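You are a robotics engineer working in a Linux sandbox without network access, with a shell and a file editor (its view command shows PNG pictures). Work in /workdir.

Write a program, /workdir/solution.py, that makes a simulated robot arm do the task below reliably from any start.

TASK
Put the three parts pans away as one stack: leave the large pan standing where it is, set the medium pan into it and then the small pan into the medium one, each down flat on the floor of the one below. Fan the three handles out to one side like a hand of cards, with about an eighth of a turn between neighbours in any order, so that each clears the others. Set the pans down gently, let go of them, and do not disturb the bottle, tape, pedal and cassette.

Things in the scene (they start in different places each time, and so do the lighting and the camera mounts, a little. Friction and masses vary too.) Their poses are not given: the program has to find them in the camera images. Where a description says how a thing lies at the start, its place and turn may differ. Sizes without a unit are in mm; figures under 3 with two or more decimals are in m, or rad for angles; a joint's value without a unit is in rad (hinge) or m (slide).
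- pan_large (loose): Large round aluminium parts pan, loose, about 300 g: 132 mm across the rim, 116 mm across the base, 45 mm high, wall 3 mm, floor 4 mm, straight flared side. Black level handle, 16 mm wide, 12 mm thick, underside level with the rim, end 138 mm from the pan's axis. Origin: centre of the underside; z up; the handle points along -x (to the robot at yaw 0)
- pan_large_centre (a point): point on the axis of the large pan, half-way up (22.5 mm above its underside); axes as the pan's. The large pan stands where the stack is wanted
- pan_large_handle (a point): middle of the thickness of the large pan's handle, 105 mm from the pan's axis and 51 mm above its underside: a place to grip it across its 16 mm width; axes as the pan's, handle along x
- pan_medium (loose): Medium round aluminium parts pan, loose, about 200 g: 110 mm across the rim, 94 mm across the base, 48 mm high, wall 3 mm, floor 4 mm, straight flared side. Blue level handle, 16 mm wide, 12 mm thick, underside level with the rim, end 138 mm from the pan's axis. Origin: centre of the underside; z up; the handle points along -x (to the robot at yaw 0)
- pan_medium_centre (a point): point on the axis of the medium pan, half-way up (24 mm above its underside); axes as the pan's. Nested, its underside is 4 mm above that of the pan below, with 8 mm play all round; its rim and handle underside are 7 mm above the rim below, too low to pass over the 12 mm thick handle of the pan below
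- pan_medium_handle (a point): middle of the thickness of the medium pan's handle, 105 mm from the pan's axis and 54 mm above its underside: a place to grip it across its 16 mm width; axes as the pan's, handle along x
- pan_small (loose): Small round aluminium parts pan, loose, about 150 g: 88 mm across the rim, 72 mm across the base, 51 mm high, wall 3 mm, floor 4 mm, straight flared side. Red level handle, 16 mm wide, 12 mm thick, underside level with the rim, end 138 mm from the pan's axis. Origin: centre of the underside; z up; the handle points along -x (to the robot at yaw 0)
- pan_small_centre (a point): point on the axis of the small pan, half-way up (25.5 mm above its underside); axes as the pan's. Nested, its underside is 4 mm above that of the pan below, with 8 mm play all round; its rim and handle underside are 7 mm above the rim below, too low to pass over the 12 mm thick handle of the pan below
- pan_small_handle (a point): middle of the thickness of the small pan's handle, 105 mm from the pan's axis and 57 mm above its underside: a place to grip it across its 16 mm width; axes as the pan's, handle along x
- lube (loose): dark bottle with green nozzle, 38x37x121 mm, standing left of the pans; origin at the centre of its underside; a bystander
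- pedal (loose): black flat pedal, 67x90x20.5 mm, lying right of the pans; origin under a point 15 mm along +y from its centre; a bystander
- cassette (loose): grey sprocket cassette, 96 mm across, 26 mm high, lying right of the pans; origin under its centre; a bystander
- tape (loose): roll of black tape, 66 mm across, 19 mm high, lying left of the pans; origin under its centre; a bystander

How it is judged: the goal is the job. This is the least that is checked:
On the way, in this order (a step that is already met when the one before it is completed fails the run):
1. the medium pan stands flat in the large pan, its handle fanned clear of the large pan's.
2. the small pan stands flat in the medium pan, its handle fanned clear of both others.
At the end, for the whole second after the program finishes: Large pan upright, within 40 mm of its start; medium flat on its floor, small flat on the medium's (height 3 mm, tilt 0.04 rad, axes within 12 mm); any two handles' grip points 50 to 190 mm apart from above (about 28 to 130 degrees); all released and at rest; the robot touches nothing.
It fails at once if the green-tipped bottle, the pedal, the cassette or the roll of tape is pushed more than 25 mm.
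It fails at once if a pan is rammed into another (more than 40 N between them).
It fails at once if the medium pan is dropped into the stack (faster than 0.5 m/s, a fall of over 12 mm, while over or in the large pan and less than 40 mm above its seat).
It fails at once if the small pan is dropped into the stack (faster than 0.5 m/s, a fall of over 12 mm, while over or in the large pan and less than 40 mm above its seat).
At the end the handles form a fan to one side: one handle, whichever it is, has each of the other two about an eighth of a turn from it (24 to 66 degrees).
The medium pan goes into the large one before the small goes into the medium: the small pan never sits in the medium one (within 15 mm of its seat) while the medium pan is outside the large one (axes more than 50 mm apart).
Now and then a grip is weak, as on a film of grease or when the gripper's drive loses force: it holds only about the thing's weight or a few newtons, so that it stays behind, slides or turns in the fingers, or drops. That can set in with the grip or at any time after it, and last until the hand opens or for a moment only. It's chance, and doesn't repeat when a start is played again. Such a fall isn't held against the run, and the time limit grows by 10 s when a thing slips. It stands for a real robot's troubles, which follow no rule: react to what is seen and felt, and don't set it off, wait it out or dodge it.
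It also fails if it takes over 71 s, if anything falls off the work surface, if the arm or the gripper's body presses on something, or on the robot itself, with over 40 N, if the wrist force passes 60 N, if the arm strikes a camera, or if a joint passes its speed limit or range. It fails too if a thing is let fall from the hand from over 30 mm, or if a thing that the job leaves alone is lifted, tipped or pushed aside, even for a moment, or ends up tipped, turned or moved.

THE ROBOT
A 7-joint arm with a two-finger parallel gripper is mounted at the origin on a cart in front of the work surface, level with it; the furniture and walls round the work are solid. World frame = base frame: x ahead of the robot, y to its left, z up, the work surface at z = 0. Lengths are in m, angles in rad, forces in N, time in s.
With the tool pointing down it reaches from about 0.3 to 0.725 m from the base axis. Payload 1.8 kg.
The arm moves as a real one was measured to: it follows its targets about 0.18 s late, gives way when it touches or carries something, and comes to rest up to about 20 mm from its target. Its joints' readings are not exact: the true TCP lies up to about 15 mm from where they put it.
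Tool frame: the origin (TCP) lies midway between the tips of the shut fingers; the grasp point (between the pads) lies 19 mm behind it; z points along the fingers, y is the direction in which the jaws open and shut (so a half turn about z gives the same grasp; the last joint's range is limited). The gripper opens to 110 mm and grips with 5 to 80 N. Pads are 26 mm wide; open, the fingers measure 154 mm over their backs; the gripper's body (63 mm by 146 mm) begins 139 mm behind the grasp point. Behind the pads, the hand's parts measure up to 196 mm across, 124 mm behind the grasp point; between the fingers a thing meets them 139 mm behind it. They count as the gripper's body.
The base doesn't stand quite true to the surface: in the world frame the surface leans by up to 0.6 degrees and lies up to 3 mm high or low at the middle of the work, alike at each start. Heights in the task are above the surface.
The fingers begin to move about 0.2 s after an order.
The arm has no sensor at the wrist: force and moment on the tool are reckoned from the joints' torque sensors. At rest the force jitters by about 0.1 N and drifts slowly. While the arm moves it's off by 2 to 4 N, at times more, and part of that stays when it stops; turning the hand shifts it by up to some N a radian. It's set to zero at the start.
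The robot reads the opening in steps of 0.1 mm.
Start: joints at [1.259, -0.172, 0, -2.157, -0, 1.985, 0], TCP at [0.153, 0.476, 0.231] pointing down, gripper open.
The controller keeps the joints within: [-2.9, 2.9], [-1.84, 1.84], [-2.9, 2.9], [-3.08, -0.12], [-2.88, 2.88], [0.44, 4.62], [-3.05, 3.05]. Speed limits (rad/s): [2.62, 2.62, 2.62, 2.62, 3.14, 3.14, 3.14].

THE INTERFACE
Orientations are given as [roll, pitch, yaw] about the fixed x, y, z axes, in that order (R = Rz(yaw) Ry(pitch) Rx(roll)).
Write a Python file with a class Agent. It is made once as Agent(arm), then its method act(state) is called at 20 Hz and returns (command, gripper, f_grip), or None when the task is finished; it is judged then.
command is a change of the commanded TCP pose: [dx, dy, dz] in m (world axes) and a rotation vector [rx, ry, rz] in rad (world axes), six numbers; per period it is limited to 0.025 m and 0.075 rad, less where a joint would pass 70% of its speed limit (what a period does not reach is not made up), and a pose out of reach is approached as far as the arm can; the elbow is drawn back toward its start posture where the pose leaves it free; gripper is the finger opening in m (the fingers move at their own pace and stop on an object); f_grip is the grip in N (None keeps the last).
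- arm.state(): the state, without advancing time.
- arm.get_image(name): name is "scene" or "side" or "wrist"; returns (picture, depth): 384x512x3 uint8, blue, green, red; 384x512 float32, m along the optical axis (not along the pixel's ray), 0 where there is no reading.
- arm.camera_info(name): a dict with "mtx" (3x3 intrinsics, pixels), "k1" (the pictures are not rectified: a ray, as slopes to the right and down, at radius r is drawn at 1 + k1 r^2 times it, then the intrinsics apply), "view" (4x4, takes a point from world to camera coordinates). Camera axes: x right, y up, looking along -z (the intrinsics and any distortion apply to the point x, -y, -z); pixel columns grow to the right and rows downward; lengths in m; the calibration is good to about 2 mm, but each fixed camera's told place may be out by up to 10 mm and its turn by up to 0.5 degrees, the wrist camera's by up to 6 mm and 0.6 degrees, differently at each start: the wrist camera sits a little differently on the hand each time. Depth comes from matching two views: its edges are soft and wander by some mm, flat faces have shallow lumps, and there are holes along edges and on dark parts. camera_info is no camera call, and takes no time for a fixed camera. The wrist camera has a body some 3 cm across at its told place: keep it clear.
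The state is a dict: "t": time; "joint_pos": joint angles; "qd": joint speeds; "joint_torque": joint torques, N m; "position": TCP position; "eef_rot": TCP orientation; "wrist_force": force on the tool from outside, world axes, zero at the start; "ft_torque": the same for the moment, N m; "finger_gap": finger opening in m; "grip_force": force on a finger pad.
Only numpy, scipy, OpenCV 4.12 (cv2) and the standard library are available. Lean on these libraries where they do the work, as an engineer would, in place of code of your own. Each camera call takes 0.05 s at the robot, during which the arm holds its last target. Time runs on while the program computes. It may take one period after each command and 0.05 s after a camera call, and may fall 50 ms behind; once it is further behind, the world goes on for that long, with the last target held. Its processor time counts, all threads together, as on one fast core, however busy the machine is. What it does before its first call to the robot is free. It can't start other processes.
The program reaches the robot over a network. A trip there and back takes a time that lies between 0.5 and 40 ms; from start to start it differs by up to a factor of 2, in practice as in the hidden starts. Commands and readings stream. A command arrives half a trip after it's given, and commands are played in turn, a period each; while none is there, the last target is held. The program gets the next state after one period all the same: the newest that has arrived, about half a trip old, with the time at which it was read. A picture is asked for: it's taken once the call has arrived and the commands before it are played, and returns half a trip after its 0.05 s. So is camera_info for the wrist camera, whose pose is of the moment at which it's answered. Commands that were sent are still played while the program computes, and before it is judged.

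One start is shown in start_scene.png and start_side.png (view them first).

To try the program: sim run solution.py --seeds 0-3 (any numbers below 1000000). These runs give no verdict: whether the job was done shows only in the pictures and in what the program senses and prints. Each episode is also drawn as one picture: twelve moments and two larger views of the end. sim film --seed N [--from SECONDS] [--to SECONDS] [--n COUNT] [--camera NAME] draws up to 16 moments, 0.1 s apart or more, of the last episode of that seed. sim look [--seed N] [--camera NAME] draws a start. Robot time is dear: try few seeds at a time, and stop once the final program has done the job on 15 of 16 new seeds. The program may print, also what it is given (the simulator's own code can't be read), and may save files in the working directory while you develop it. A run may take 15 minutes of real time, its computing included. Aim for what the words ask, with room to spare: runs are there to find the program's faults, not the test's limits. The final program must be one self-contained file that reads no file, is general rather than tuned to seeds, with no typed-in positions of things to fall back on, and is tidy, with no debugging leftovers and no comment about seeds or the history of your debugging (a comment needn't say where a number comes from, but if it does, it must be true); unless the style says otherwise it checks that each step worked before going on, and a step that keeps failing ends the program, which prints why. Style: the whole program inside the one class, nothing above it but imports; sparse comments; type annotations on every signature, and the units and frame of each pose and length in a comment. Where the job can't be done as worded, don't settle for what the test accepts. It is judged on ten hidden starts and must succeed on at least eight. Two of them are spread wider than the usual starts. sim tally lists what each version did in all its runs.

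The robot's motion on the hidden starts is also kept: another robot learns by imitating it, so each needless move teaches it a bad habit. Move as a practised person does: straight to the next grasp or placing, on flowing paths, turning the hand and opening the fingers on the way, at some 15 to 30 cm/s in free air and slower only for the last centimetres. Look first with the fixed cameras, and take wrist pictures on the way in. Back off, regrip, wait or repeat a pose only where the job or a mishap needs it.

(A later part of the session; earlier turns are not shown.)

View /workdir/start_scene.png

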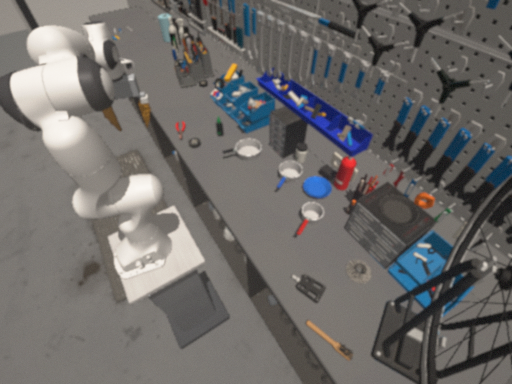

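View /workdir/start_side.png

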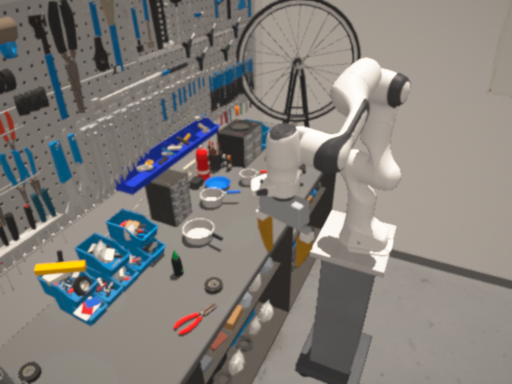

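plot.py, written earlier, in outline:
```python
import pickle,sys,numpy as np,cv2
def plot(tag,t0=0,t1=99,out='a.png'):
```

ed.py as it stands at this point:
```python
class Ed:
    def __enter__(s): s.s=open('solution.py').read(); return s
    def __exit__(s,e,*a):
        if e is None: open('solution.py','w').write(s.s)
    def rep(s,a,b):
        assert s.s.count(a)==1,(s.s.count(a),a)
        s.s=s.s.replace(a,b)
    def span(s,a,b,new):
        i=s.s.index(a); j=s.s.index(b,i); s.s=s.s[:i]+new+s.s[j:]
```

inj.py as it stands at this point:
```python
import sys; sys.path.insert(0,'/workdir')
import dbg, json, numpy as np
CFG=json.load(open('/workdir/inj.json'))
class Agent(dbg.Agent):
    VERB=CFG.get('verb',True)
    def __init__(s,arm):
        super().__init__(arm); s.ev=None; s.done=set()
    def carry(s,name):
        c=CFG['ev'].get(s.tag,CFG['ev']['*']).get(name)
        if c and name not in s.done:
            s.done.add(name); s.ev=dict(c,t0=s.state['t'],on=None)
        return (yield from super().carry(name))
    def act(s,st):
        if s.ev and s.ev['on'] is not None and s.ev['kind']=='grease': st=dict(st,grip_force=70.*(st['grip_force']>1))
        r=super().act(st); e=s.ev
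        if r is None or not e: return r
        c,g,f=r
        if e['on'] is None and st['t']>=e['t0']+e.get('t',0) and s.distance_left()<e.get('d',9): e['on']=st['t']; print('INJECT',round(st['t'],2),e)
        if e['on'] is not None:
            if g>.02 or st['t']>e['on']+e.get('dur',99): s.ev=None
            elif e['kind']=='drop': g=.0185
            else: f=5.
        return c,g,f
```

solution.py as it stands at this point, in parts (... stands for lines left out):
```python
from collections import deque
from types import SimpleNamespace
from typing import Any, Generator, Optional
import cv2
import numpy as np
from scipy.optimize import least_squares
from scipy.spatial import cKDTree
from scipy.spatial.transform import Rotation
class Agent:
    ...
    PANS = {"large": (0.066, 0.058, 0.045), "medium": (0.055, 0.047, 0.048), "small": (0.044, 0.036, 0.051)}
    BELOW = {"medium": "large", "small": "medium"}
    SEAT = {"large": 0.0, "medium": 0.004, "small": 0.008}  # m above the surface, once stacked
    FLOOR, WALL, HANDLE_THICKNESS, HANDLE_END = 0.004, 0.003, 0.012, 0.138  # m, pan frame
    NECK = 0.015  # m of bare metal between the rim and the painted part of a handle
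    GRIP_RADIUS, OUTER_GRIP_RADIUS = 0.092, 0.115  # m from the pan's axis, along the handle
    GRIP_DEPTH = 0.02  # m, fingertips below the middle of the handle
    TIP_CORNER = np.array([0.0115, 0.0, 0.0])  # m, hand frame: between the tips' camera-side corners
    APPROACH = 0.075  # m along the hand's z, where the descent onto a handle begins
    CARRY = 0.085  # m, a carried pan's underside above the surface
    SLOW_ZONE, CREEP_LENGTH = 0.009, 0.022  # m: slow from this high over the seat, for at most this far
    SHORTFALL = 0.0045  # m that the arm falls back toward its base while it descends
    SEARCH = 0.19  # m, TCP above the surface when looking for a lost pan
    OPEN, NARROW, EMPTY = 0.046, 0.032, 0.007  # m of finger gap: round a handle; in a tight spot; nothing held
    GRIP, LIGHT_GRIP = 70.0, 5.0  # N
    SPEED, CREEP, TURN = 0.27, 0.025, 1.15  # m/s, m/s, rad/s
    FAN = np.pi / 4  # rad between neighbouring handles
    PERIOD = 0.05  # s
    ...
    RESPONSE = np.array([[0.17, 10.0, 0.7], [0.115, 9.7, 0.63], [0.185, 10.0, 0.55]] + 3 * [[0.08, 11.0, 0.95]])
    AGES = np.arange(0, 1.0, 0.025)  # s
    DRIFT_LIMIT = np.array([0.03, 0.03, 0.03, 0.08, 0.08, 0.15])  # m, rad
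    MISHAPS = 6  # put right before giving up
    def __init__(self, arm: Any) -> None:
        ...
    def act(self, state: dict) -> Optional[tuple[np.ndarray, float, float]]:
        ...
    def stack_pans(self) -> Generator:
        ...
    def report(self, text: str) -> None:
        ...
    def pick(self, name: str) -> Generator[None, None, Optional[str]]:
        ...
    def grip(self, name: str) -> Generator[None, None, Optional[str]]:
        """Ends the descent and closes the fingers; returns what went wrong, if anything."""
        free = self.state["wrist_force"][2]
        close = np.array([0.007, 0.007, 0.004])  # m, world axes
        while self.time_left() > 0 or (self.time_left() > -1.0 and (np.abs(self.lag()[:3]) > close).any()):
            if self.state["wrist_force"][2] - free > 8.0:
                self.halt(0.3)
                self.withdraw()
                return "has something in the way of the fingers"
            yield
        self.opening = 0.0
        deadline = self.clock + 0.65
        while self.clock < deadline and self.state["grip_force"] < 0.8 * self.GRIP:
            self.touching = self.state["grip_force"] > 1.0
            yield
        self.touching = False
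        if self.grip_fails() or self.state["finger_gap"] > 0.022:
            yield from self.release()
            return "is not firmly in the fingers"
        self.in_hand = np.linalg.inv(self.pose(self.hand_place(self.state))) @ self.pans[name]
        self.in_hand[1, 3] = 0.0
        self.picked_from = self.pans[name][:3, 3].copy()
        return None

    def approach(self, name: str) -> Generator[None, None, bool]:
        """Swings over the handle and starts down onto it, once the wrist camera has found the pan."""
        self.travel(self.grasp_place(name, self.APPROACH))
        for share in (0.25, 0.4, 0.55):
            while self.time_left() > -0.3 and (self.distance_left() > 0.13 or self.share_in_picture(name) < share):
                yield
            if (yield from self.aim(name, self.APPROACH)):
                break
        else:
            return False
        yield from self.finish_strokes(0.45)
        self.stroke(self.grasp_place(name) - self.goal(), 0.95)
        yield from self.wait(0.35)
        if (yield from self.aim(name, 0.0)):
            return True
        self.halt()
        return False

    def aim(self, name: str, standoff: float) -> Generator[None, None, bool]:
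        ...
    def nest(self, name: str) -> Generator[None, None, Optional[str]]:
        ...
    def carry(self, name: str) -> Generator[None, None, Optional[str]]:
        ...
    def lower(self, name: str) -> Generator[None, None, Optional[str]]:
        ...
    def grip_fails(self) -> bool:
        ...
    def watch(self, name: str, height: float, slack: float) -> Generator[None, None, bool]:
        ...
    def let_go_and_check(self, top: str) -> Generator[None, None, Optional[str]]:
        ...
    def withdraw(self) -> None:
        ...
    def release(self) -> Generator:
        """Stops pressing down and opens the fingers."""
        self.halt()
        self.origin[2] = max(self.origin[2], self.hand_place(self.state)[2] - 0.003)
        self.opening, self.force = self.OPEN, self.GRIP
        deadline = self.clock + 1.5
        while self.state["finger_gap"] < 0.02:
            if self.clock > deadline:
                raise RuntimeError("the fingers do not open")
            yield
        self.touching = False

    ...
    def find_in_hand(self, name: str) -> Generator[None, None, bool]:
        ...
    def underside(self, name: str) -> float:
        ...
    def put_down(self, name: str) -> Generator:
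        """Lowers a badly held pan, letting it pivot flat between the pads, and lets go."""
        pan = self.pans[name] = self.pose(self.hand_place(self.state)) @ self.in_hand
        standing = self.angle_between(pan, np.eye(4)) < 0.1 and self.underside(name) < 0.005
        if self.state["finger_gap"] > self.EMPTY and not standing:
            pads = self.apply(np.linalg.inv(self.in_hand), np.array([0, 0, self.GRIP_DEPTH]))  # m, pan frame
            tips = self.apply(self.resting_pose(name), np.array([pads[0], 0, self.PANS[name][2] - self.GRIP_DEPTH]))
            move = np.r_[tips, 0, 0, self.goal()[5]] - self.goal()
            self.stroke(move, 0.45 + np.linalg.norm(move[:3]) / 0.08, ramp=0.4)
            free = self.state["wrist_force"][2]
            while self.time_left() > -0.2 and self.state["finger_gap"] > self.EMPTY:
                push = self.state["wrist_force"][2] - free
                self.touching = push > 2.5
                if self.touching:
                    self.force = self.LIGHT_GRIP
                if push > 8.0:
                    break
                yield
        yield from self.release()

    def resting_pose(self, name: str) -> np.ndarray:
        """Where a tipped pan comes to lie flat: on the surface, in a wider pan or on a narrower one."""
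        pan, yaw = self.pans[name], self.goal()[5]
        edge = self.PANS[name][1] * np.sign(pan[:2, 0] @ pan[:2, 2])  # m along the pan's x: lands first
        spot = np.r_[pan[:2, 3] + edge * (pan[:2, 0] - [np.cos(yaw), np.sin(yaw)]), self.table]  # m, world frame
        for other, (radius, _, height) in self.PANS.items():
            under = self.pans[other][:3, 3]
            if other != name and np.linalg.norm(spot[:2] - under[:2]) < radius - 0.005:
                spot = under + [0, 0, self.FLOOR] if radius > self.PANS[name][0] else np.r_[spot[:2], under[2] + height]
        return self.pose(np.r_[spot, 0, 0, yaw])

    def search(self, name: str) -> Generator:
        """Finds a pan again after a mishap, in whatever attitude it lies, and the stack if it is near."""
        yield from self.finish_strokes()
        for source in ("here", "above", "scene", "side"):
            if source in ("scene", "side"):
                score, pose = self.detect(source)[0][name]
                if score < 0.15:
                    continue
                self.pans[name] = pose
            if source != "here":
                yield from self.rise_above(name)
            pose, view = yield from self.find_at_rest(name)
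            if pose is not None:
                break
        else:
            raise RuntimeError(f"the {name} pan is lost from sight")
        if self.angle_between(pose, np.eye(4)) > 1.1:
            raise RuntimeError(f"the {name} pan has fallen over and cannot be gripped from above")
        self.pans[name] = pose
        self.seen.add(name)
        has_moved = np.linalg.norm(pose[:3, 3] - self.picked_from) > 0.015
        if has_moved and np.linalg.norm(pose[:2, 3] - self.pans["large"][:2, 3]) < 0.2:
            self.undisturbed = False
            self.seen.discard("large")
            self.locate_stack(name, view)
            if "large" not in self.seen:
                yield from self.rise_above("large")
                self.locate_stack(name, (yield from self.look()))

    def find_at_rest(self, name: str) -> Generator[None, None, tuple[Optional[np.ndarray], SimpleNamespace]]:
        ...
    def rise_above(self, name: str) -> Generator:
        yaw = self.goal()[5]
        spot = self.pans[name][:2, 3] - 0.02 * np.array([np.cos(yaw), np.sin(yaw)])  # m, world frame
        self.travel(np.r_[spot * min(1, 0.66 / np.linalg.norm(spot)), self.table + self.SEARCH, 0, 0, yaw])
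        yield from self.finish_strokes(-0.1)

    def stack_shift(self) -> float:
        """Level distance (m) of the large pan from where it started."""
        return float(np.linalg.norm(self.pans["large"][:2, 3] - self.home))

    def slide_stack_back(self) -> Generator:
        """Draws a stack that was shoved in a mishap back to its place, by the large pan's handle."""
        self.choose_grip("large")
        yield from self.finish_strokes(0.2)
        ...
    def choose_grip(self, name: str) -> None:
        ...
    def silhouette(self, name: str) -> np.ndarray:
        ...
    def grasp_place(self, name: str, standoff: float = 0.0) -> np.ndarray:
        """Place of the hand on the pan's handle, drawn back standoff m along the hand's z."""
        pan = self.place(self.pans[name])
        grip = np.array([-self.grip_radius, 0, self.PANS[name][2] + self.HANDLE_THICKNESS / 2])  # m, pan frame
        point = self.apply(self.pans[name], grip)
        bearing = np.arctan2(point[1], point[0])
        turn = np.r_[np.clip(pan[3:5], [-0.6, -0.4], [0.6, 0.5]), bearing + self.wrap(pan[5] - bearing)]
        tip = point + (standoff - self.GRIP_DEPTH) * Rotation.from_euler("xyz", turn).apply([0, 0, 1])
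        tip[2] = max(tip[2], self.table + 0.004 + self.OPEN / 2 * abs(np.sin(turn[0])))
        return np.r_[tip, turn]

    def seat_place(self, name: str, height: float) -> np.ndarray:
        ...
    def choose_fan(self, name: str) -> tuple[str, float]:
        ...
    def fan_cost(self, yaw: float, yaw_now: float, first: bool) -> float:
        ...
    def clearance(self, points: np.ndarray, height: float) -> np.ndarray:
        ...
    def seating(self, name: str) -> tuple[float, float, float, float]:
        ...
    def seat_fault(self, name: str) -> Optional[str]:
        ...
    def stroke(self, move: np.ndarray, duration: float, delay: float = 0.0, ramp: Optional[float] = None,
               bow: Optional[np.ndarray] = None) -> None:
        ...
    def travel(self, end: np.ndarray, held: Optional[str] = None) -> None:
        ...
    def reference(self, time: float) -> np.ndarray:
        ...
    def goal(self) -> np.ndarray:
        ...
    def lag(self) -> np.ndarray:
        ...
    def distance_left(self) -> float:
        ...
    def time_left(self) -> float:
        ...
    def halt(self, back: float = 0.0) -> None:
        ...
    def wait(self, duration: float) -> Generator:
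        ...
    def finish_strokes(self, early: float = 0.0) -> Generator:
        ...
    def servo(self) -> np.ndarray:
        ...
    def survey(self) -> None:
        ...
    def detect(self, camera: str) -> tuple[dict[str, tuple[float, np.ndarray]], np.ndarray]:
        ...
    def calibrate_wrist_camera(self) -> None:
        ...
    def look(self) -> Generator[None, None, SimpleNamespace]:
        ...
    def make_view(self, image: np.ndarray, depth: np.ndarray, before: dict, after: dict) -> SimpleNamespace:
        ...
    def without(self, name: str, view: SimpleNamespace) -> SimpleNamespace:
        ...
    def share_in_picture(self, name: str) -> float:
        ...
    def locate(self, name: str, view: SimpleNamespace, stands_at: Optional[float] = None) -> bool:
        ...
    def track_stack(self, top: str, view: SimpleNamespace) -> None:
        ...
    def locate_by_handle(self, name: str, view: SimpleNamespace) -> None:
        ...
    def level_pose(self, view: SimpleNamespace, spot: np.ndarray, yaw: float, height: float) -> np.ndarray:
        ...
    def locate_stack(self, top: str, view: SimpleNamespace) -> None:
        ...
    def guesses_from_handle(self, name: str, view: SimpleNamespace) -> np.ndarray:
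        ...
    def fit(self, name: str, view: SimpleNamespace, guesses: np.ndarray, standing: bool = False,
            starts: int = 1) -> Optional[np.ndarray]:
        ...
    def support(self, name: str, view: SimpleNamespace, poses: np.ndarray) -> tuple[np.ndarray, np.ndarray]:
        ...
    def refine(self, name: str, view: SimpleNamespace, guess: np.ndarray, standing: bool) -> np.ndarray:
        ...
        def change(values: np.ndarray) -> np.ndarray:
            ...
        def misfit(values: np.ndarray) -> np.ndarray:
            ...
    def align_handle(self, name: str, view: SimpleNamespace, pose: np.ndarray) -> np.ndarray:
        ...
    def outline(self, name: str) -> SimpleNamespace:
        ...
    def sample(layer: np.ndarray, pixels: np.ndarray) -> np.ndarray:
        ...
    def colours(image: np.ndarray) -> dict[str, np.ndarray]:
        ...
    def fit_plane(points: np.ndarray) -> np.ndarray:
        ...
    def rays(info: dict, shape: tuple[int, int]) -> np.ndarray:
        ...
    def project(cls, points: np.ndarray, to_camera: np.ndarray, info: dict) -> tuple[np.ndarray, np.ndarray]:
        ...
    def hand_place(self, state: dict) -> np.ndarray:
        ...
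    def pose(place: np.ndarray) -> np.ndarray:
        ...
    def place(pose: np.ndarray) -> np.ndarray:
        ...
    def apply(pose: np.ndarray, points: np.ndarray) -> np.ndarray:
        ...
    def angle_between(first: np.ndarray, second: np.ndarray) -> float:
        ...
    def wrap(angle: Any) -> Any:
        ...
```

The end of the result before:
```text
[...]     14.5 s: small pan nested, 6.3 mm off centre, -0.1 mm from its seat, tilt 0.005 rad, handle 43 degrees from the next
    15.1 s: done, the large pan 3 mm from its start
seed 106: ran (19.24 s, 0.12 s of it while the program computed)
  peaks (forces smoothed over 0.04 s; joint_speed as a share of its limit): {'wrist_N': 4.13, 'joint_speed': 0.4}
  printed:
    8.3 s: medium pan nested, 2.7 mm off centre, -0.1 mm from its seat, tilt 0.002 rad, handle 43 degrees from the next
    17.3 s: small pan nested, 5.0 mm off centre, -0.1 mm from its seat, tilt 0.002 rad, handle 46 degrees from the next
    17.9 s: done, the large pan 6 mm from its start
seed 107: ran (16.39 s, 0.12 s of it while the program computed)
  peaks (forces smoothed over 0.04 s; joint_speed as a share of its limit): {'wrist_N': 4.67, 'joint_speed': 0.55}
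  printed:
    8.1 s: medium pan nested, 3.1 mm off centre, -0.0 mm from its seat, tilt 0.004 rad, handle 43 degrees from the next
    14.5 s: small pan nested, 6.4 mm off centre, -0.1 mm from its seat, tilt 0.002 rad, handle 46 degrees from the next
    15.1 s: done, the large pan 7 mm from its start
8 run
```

```bash
cd /workdir; python3 -c "
from plot import *
pics('145_307',16.5,26,'b.png');plot('145_307',16,26)"
```

View /workdir/b.png

View /workdir/a.png

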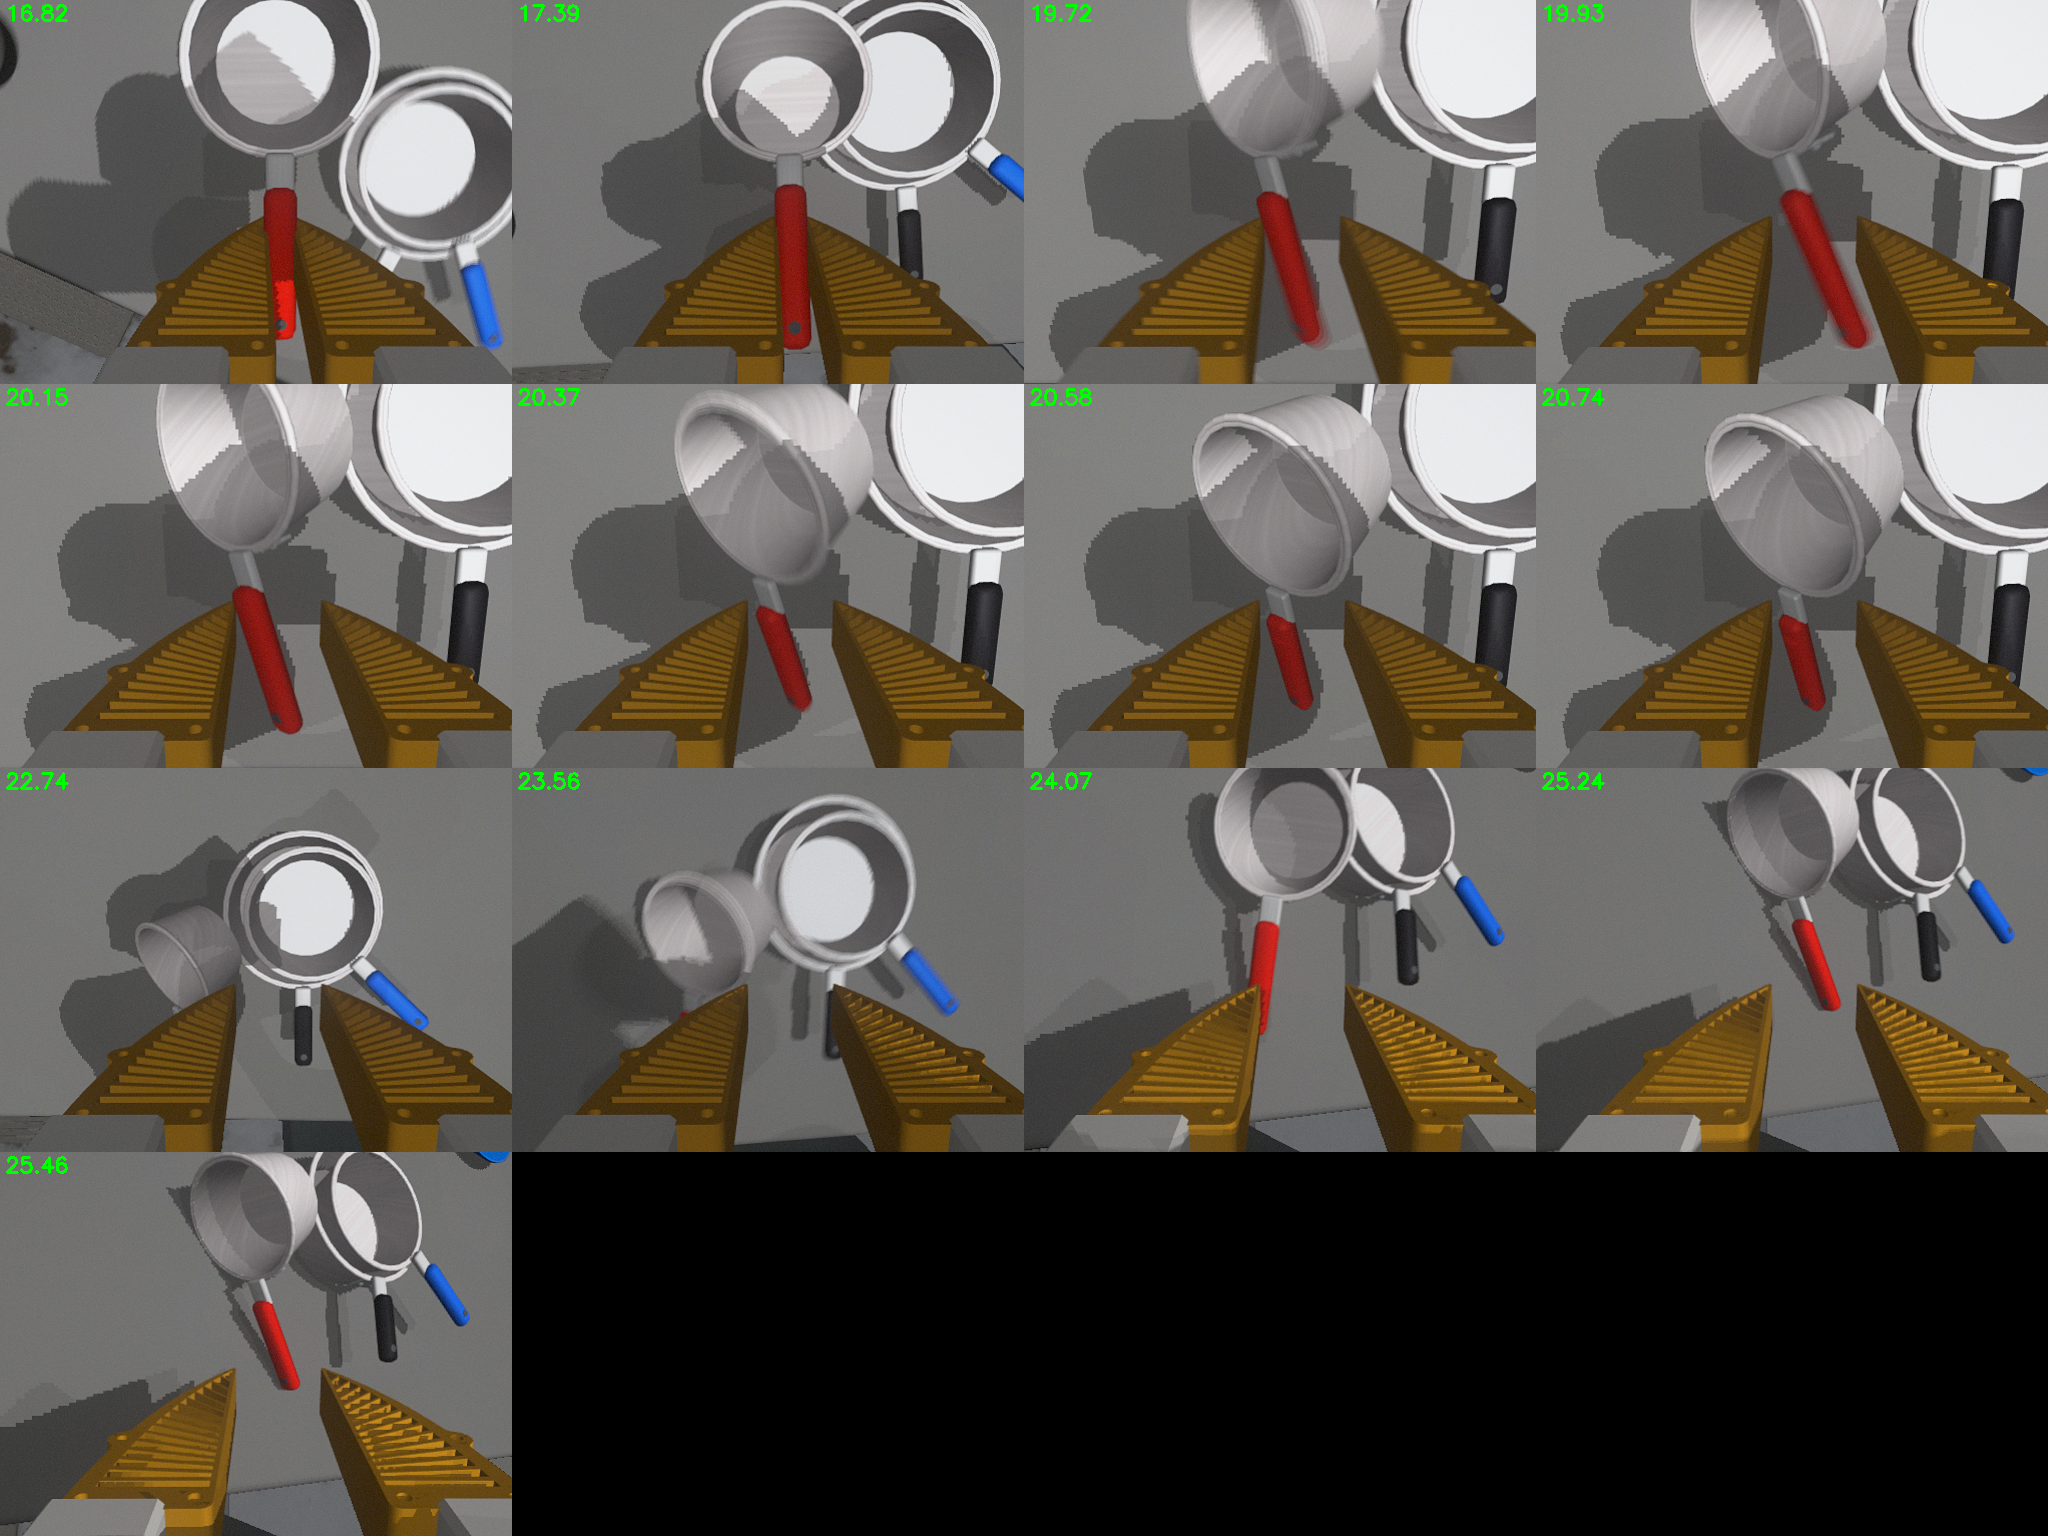

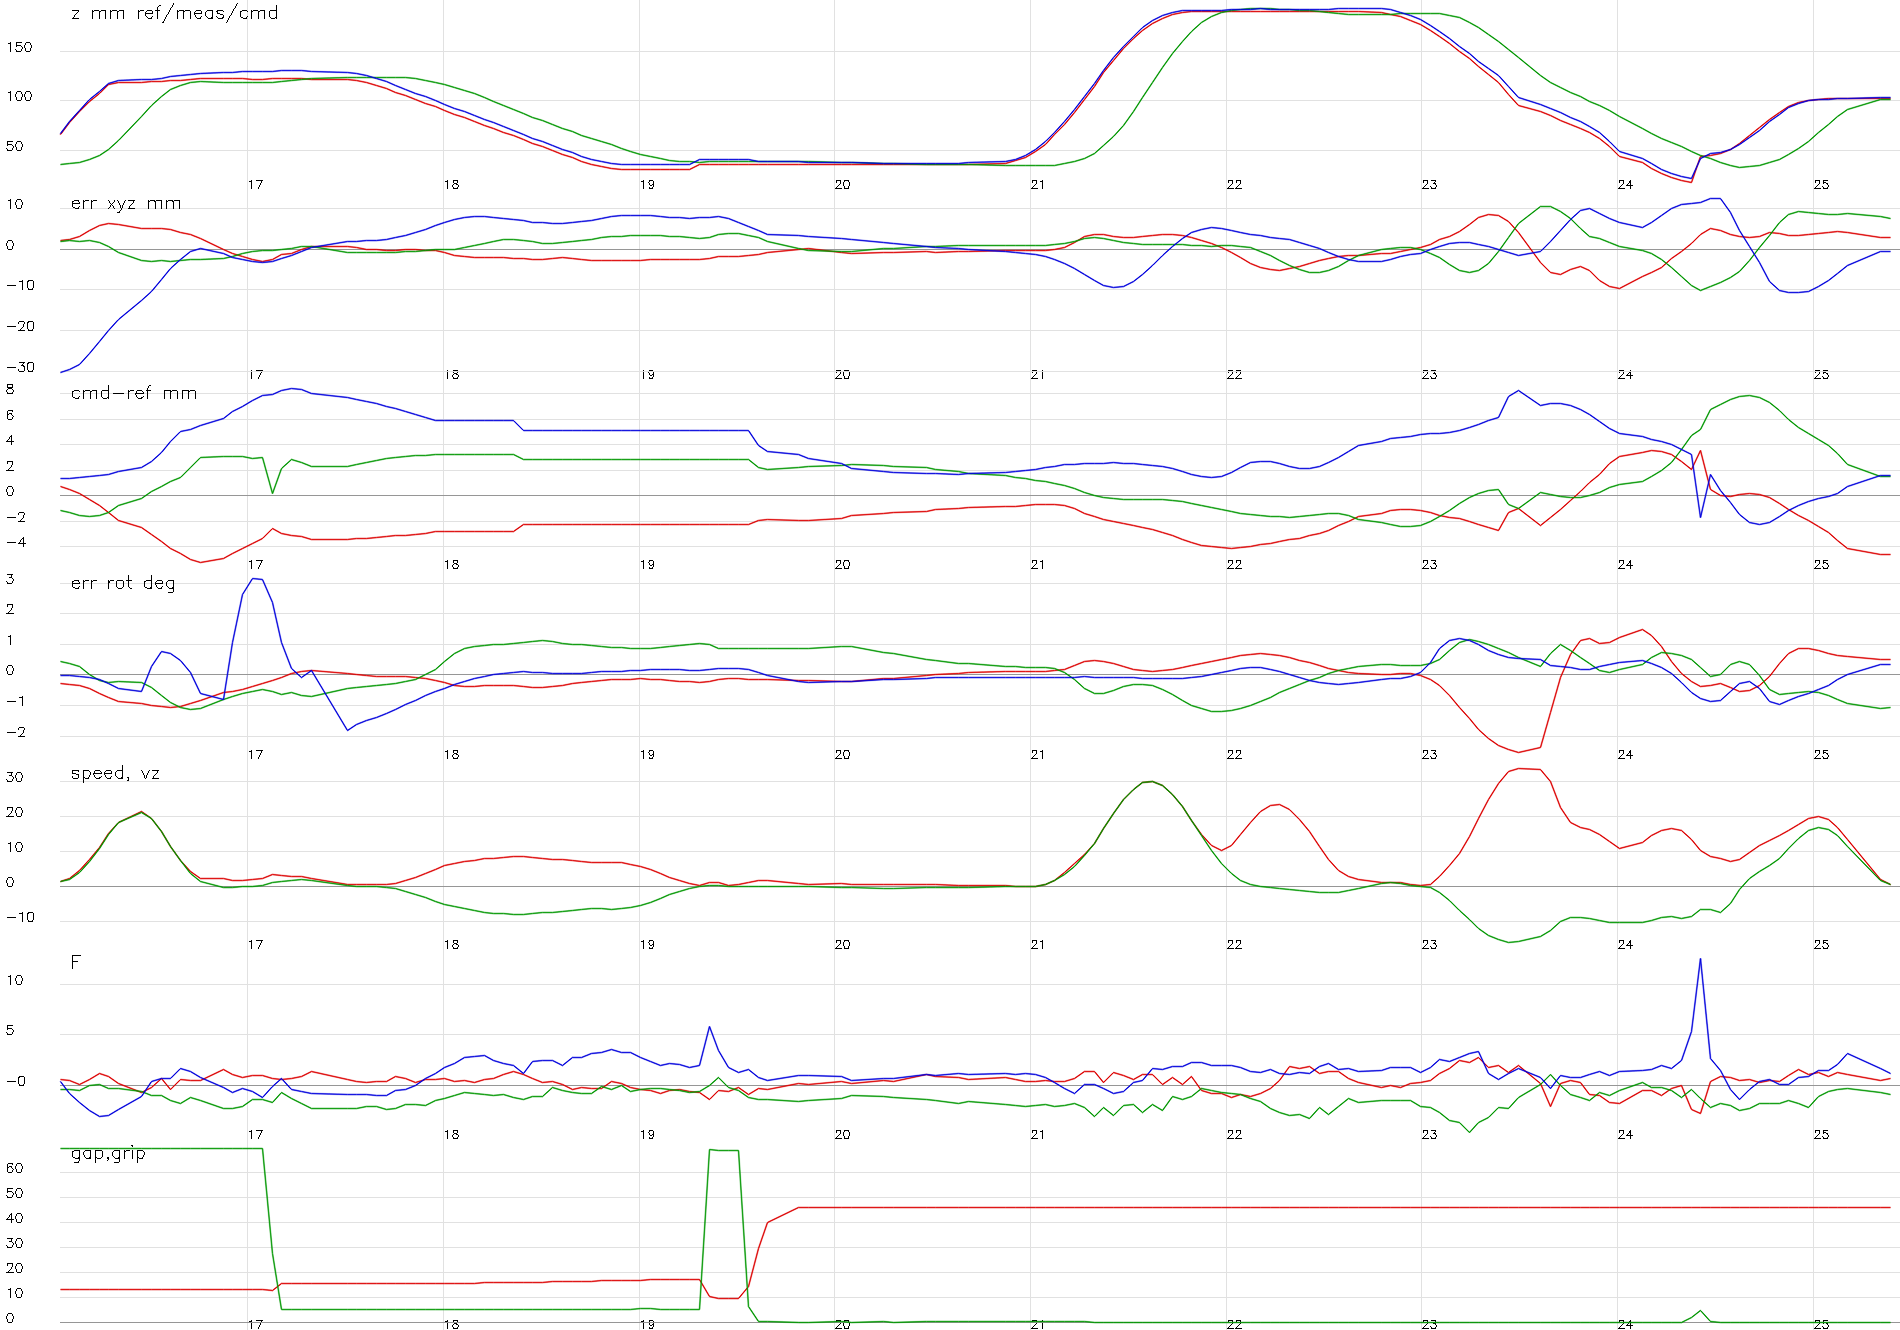

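```bash
cd /workdir; python3 - <<'E'
from ed import *
with Ed() as e:
    e.span("            pads = self.apply(np.linalg.inv(self.in_hand)","            free =",'''            yaw = self.goal()[5]
            ahead = np.array([np.cos(yaw), np.sin(yaw), 0])
            edge = self.PANS[name][1] * np.sign(pan[:2, 0] @ pan[:2, 2])  # m along the pan's x: lands first
            pivoted = (pan[:3, 3] + edge * (pan[:3, 0] - ahead))[:2]  # m, world xy of the axis once flat
            spot = self.resting_spot(name, pivoted)
            pads = self.apply(np.linalg.inv(self.in_hand), np.array([0, 0, self.GRIP_DEPTH]))  # m, pan frame
            tips = spot + pads[0] * ahead + [0, 0, self.PANS[name][2] - self.GRIP_DEPTH]
            aside = np.r_[spot[:2] - pivoted, 0, 0, 0, 0]
            lead = np.linalg.norm(aside) / 0.1  # s
            self.stroke(aside, 0.4 + lead)
            move = np.r_[tips, 0, 0, yaw] - self.goal()
            self.stroke(move, 0.45 + np.linalg.norm(move[:3]) / 0.08, lead, 0.4)
''')
    e.span("    def resting_pose(","    def search(",'''    def resting_spot(self, name: str, spot: np.ndarray) -> np.ndarray:
        """A world point (m) near xy spot where the pan can stand: in a wider pan, on a narrower, or clear of both."""
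        own = self.PANS[name][0]
        rest = np.r_[spot, self.table]
        for other, (radius, _, height) in self.PANS.items():
            under = self.pans[other][:3, 3]
            away = rest[:2] - under[:2]
            distance = np.linalg.norm(away)
            if other == name or distance > radius + own + 0.01:
                continue
            if radius > own and distance < 0.045:
                rest = under + [0, 0, self.FLOOR]
            elif distance < radius - 0.01 and radius < own:
                rest = under + [0, 0, height]
            else:
                rest[:2] = under[:2] + away / distance * (radius + own + 0.01)
        return rest

''')
    e.rep("        self.opening, self.force = self.OPEN, self.GRIP\n        deadline","        self.opening = self.OPEN\n        deadline")
    e.rep("        self.opening = 0.0\n","        self.opening, self.force = 0.0, self.GRIP\n")
    e.rep('''        self.travel(self.grasp_place(name, self.APPROACH))
        for share''','''        overlap = 0.0 if name in self.seen else 0.45  # s; after a mishap the pan may lie awkwardly
        self.travel(self.grasp_place(name, self.APPROACH))
        for share''')
    e.rep("yield from self.finish_strokes(0.45)","yield from self.finish_strokes(overlap)")
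    e.rep('''        tip[2] = max(tip[2], self.table + 0.004 + self.OPEN / 2 * abs(np.sin(turn[0])))
''','''        tip[2] = max(tip[2], self.table + 0.005 + np.abs(np.sin(turn[:2])) @ [self.OPEN / 2, 0.013])
''')
E
cat > inj.json <<'E'
{"verb":false,"ev":{"*":{"medium":{"kind":"weak","d":0.07},"small":{"kind":"weak","d":0.11}},
"145_307":{"medium":{"kind":"weak","d":0.13},"small":{"kind":"weak","d":0.09}},
"239_028":{"medium":{"kind":"weak","t":1.25},"small":{"kind":"weak","d":0.06}},
"209_049":{"medium":{"kind":"weak","t":1.6},"small":{"kind":"weak","d":0.15}}}}
E
sim run inj.py --seeds 13,15,16,18 | cut -c1-150
```

```text
seed 13: ran (31.46 s, 0.77 s of it while the program computed)
  peaks (forces smoothed over 0.04 s; joint_speed as a share of its limit): {'wrist_N': 5.75, 'joint_speed': 0.53}
  printed:
    {'large': array([ 626., -239.,  -40.]), 'medium': array([596., 244., -64.]), 'small': array([590.,  28.,  40.])}
    INJECT 5.12 {'kind': 'weak', 't': 1.25, 't0': 3.8417, 'on': 5.125}
    5.2 s: the medium pan is slipping
    7.8 s: the medium pan has to be gripped anew
    13.1 s: medium pan nested, 3.8 mm off centre, -0.0 mm from its seat, tilt 0.004 rad, handle 44 degrees from the next
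    16.9 s: the small pan is slipping
    INJECT 16.88 {'kind': 'weak', 'd': 0.06, 't0': 15.7667, 'on': 16.8833}
    19.9 s: the small pan has to be gripped anew
    21.7 s: the small pan is slipping
    23.2 s: the small pan has to be gripped anew
    29.5 s: small pan nested, 5.3 mm off centre, -0.5 mm from its seat, tilt 0.003 rad, handle 46 degrees from the next
    30.1 s: done, the large pan 12 mm from its start
    id 239_028
seed 15: ran (27.63 s, 0.52 s of it while the program computed)
  peaks (forces smoothed over 0.04 s; joint_speed as a share of its limit): {'wrist_N': 6.38, 'joint_speed': 0.44}
  printed:
    {'large': array([524., 145.,   2.]), 'medium': array([ 605., -218.,   -4.]), 'small': array([521., 307.,  40.])}
    INJECT 6.03 {'kind': 'weak', 'd': 0.13, 't0': 4.6333, 'on': 6.0333}
    6.1 s: the medium pan is slipping
    8.9 s: the medium pan has to be gripped anew
    17.9 s: medium pan nested, 3.9 mm off centre, -0.1 mm from its seat, tilt 0.003 rad, handle 45 degrees from the next
    INJECT 20.13 {'kind': 'weak', 'd': 0.09, 't0': 20.1333, 'on': 20.1333}
    20.2 s: the small pan is slipping
    20.8 s: the small pan has to be gripped anew
    25.7 s: small pan nested, 5.7 mm off centre, +0.0 mm from its seat, tilt 0.003 rad, handle 46 degrees from the next
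    26.3 s: done, the large pan 14 mm from its start
    id 145_307
seed 16: ran (27.35 s, 0.76 s of it while the program computed)
  peaks (forces smoothed over 0.04 s; joint_speed as a share of its limit): {'wrist_N': 7.44, 'joint_speed': 0.51}
  printed:
    {'large': array([ 575., -209.,  -28.]), 'medium': array([563., 280.,   8.]), 'small': array([677.,  49.,   2.])}
    INJECT 4.84 {'kind': 'weak', 't': 1.6, 't0': 3.2417, 'on': 4.8417}
    5.0 s: the medium pan is slipping
    7.6 s: the medium pan has to be gripped anew
    8.5 s: the medium pan is slipping
    9.1 s: the medium pan has to be gripped anew
    13.6 s: medium pan nested, 4.5 mm off centre, -0.1 mm from its seat, tilt 0.002 rad, handle 43 degrees from the next
    INJECT 17.22 {'kind': 'weak', 'd': 0.15, 't0': 16.25, 'on': 17.2167}
    17.4 s: the small pan is slipping
    18.7 s: the small pan has to be gripped anew
    25.4 s: small pan nested, 3.5 mm off centre, -0.1 mm from its seat, tilt 0.005 rad, handle 47 degrees from the next
    26.0 s: done, the large pan 6 mm from its start
    id 209_049
seed 18: ran (32.03 s, 0.64 s of it while the program computed)
  peaks (forces smoothed over 0.04 s; joint_speed as a share of its limit): {'wrist_N': 8.15, 'joint_speed': 0.45}
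  printed:
    {'large': array([539., -32., -16.]), 'medium': array([ 512., -290.,    8.]), 'small': array([518., 145., -10.])}
    INJECT 6.27 {'kind': 'weak', 'd': 0.07, 't0': 4.8583, 'on': 6.2667}
    6.3 s: the medium pan is slipping
    9.6 s: the medium pan has to be gripped anew
    18.3 s: medium pan nested, 4.8 mm off centre, -0.1 mm from its seat, tilt 0.001 rad, handle 42 degrees from the next
    INJECT 21.8 {'kind': 'weak', 'd': 0.11, 't0': 20.8833, 'on': 21.8}
    22.0 s: the small pan is slipping
    23.1 s: the small pan has to be gripped anew
    30.1 s: small pan nested, 3.9 mm off centre, -0.1 mm from its seat, tilt 0.005 rad, handle 47 degrees from the next
    30.7 s: done, the large pan 11 mm from its start
    id 032_145
seed 13 drawn, picture: /workdir/pics/film_49_13.png
seed 15 drawn, picture: /workdir/pics/film_49_15.png
seed 16 drawn, picture: /workdir/pics/film_49_16.png
seed 18 drawn, picture: /workdir/pics/film_49_18.png
4 run
```

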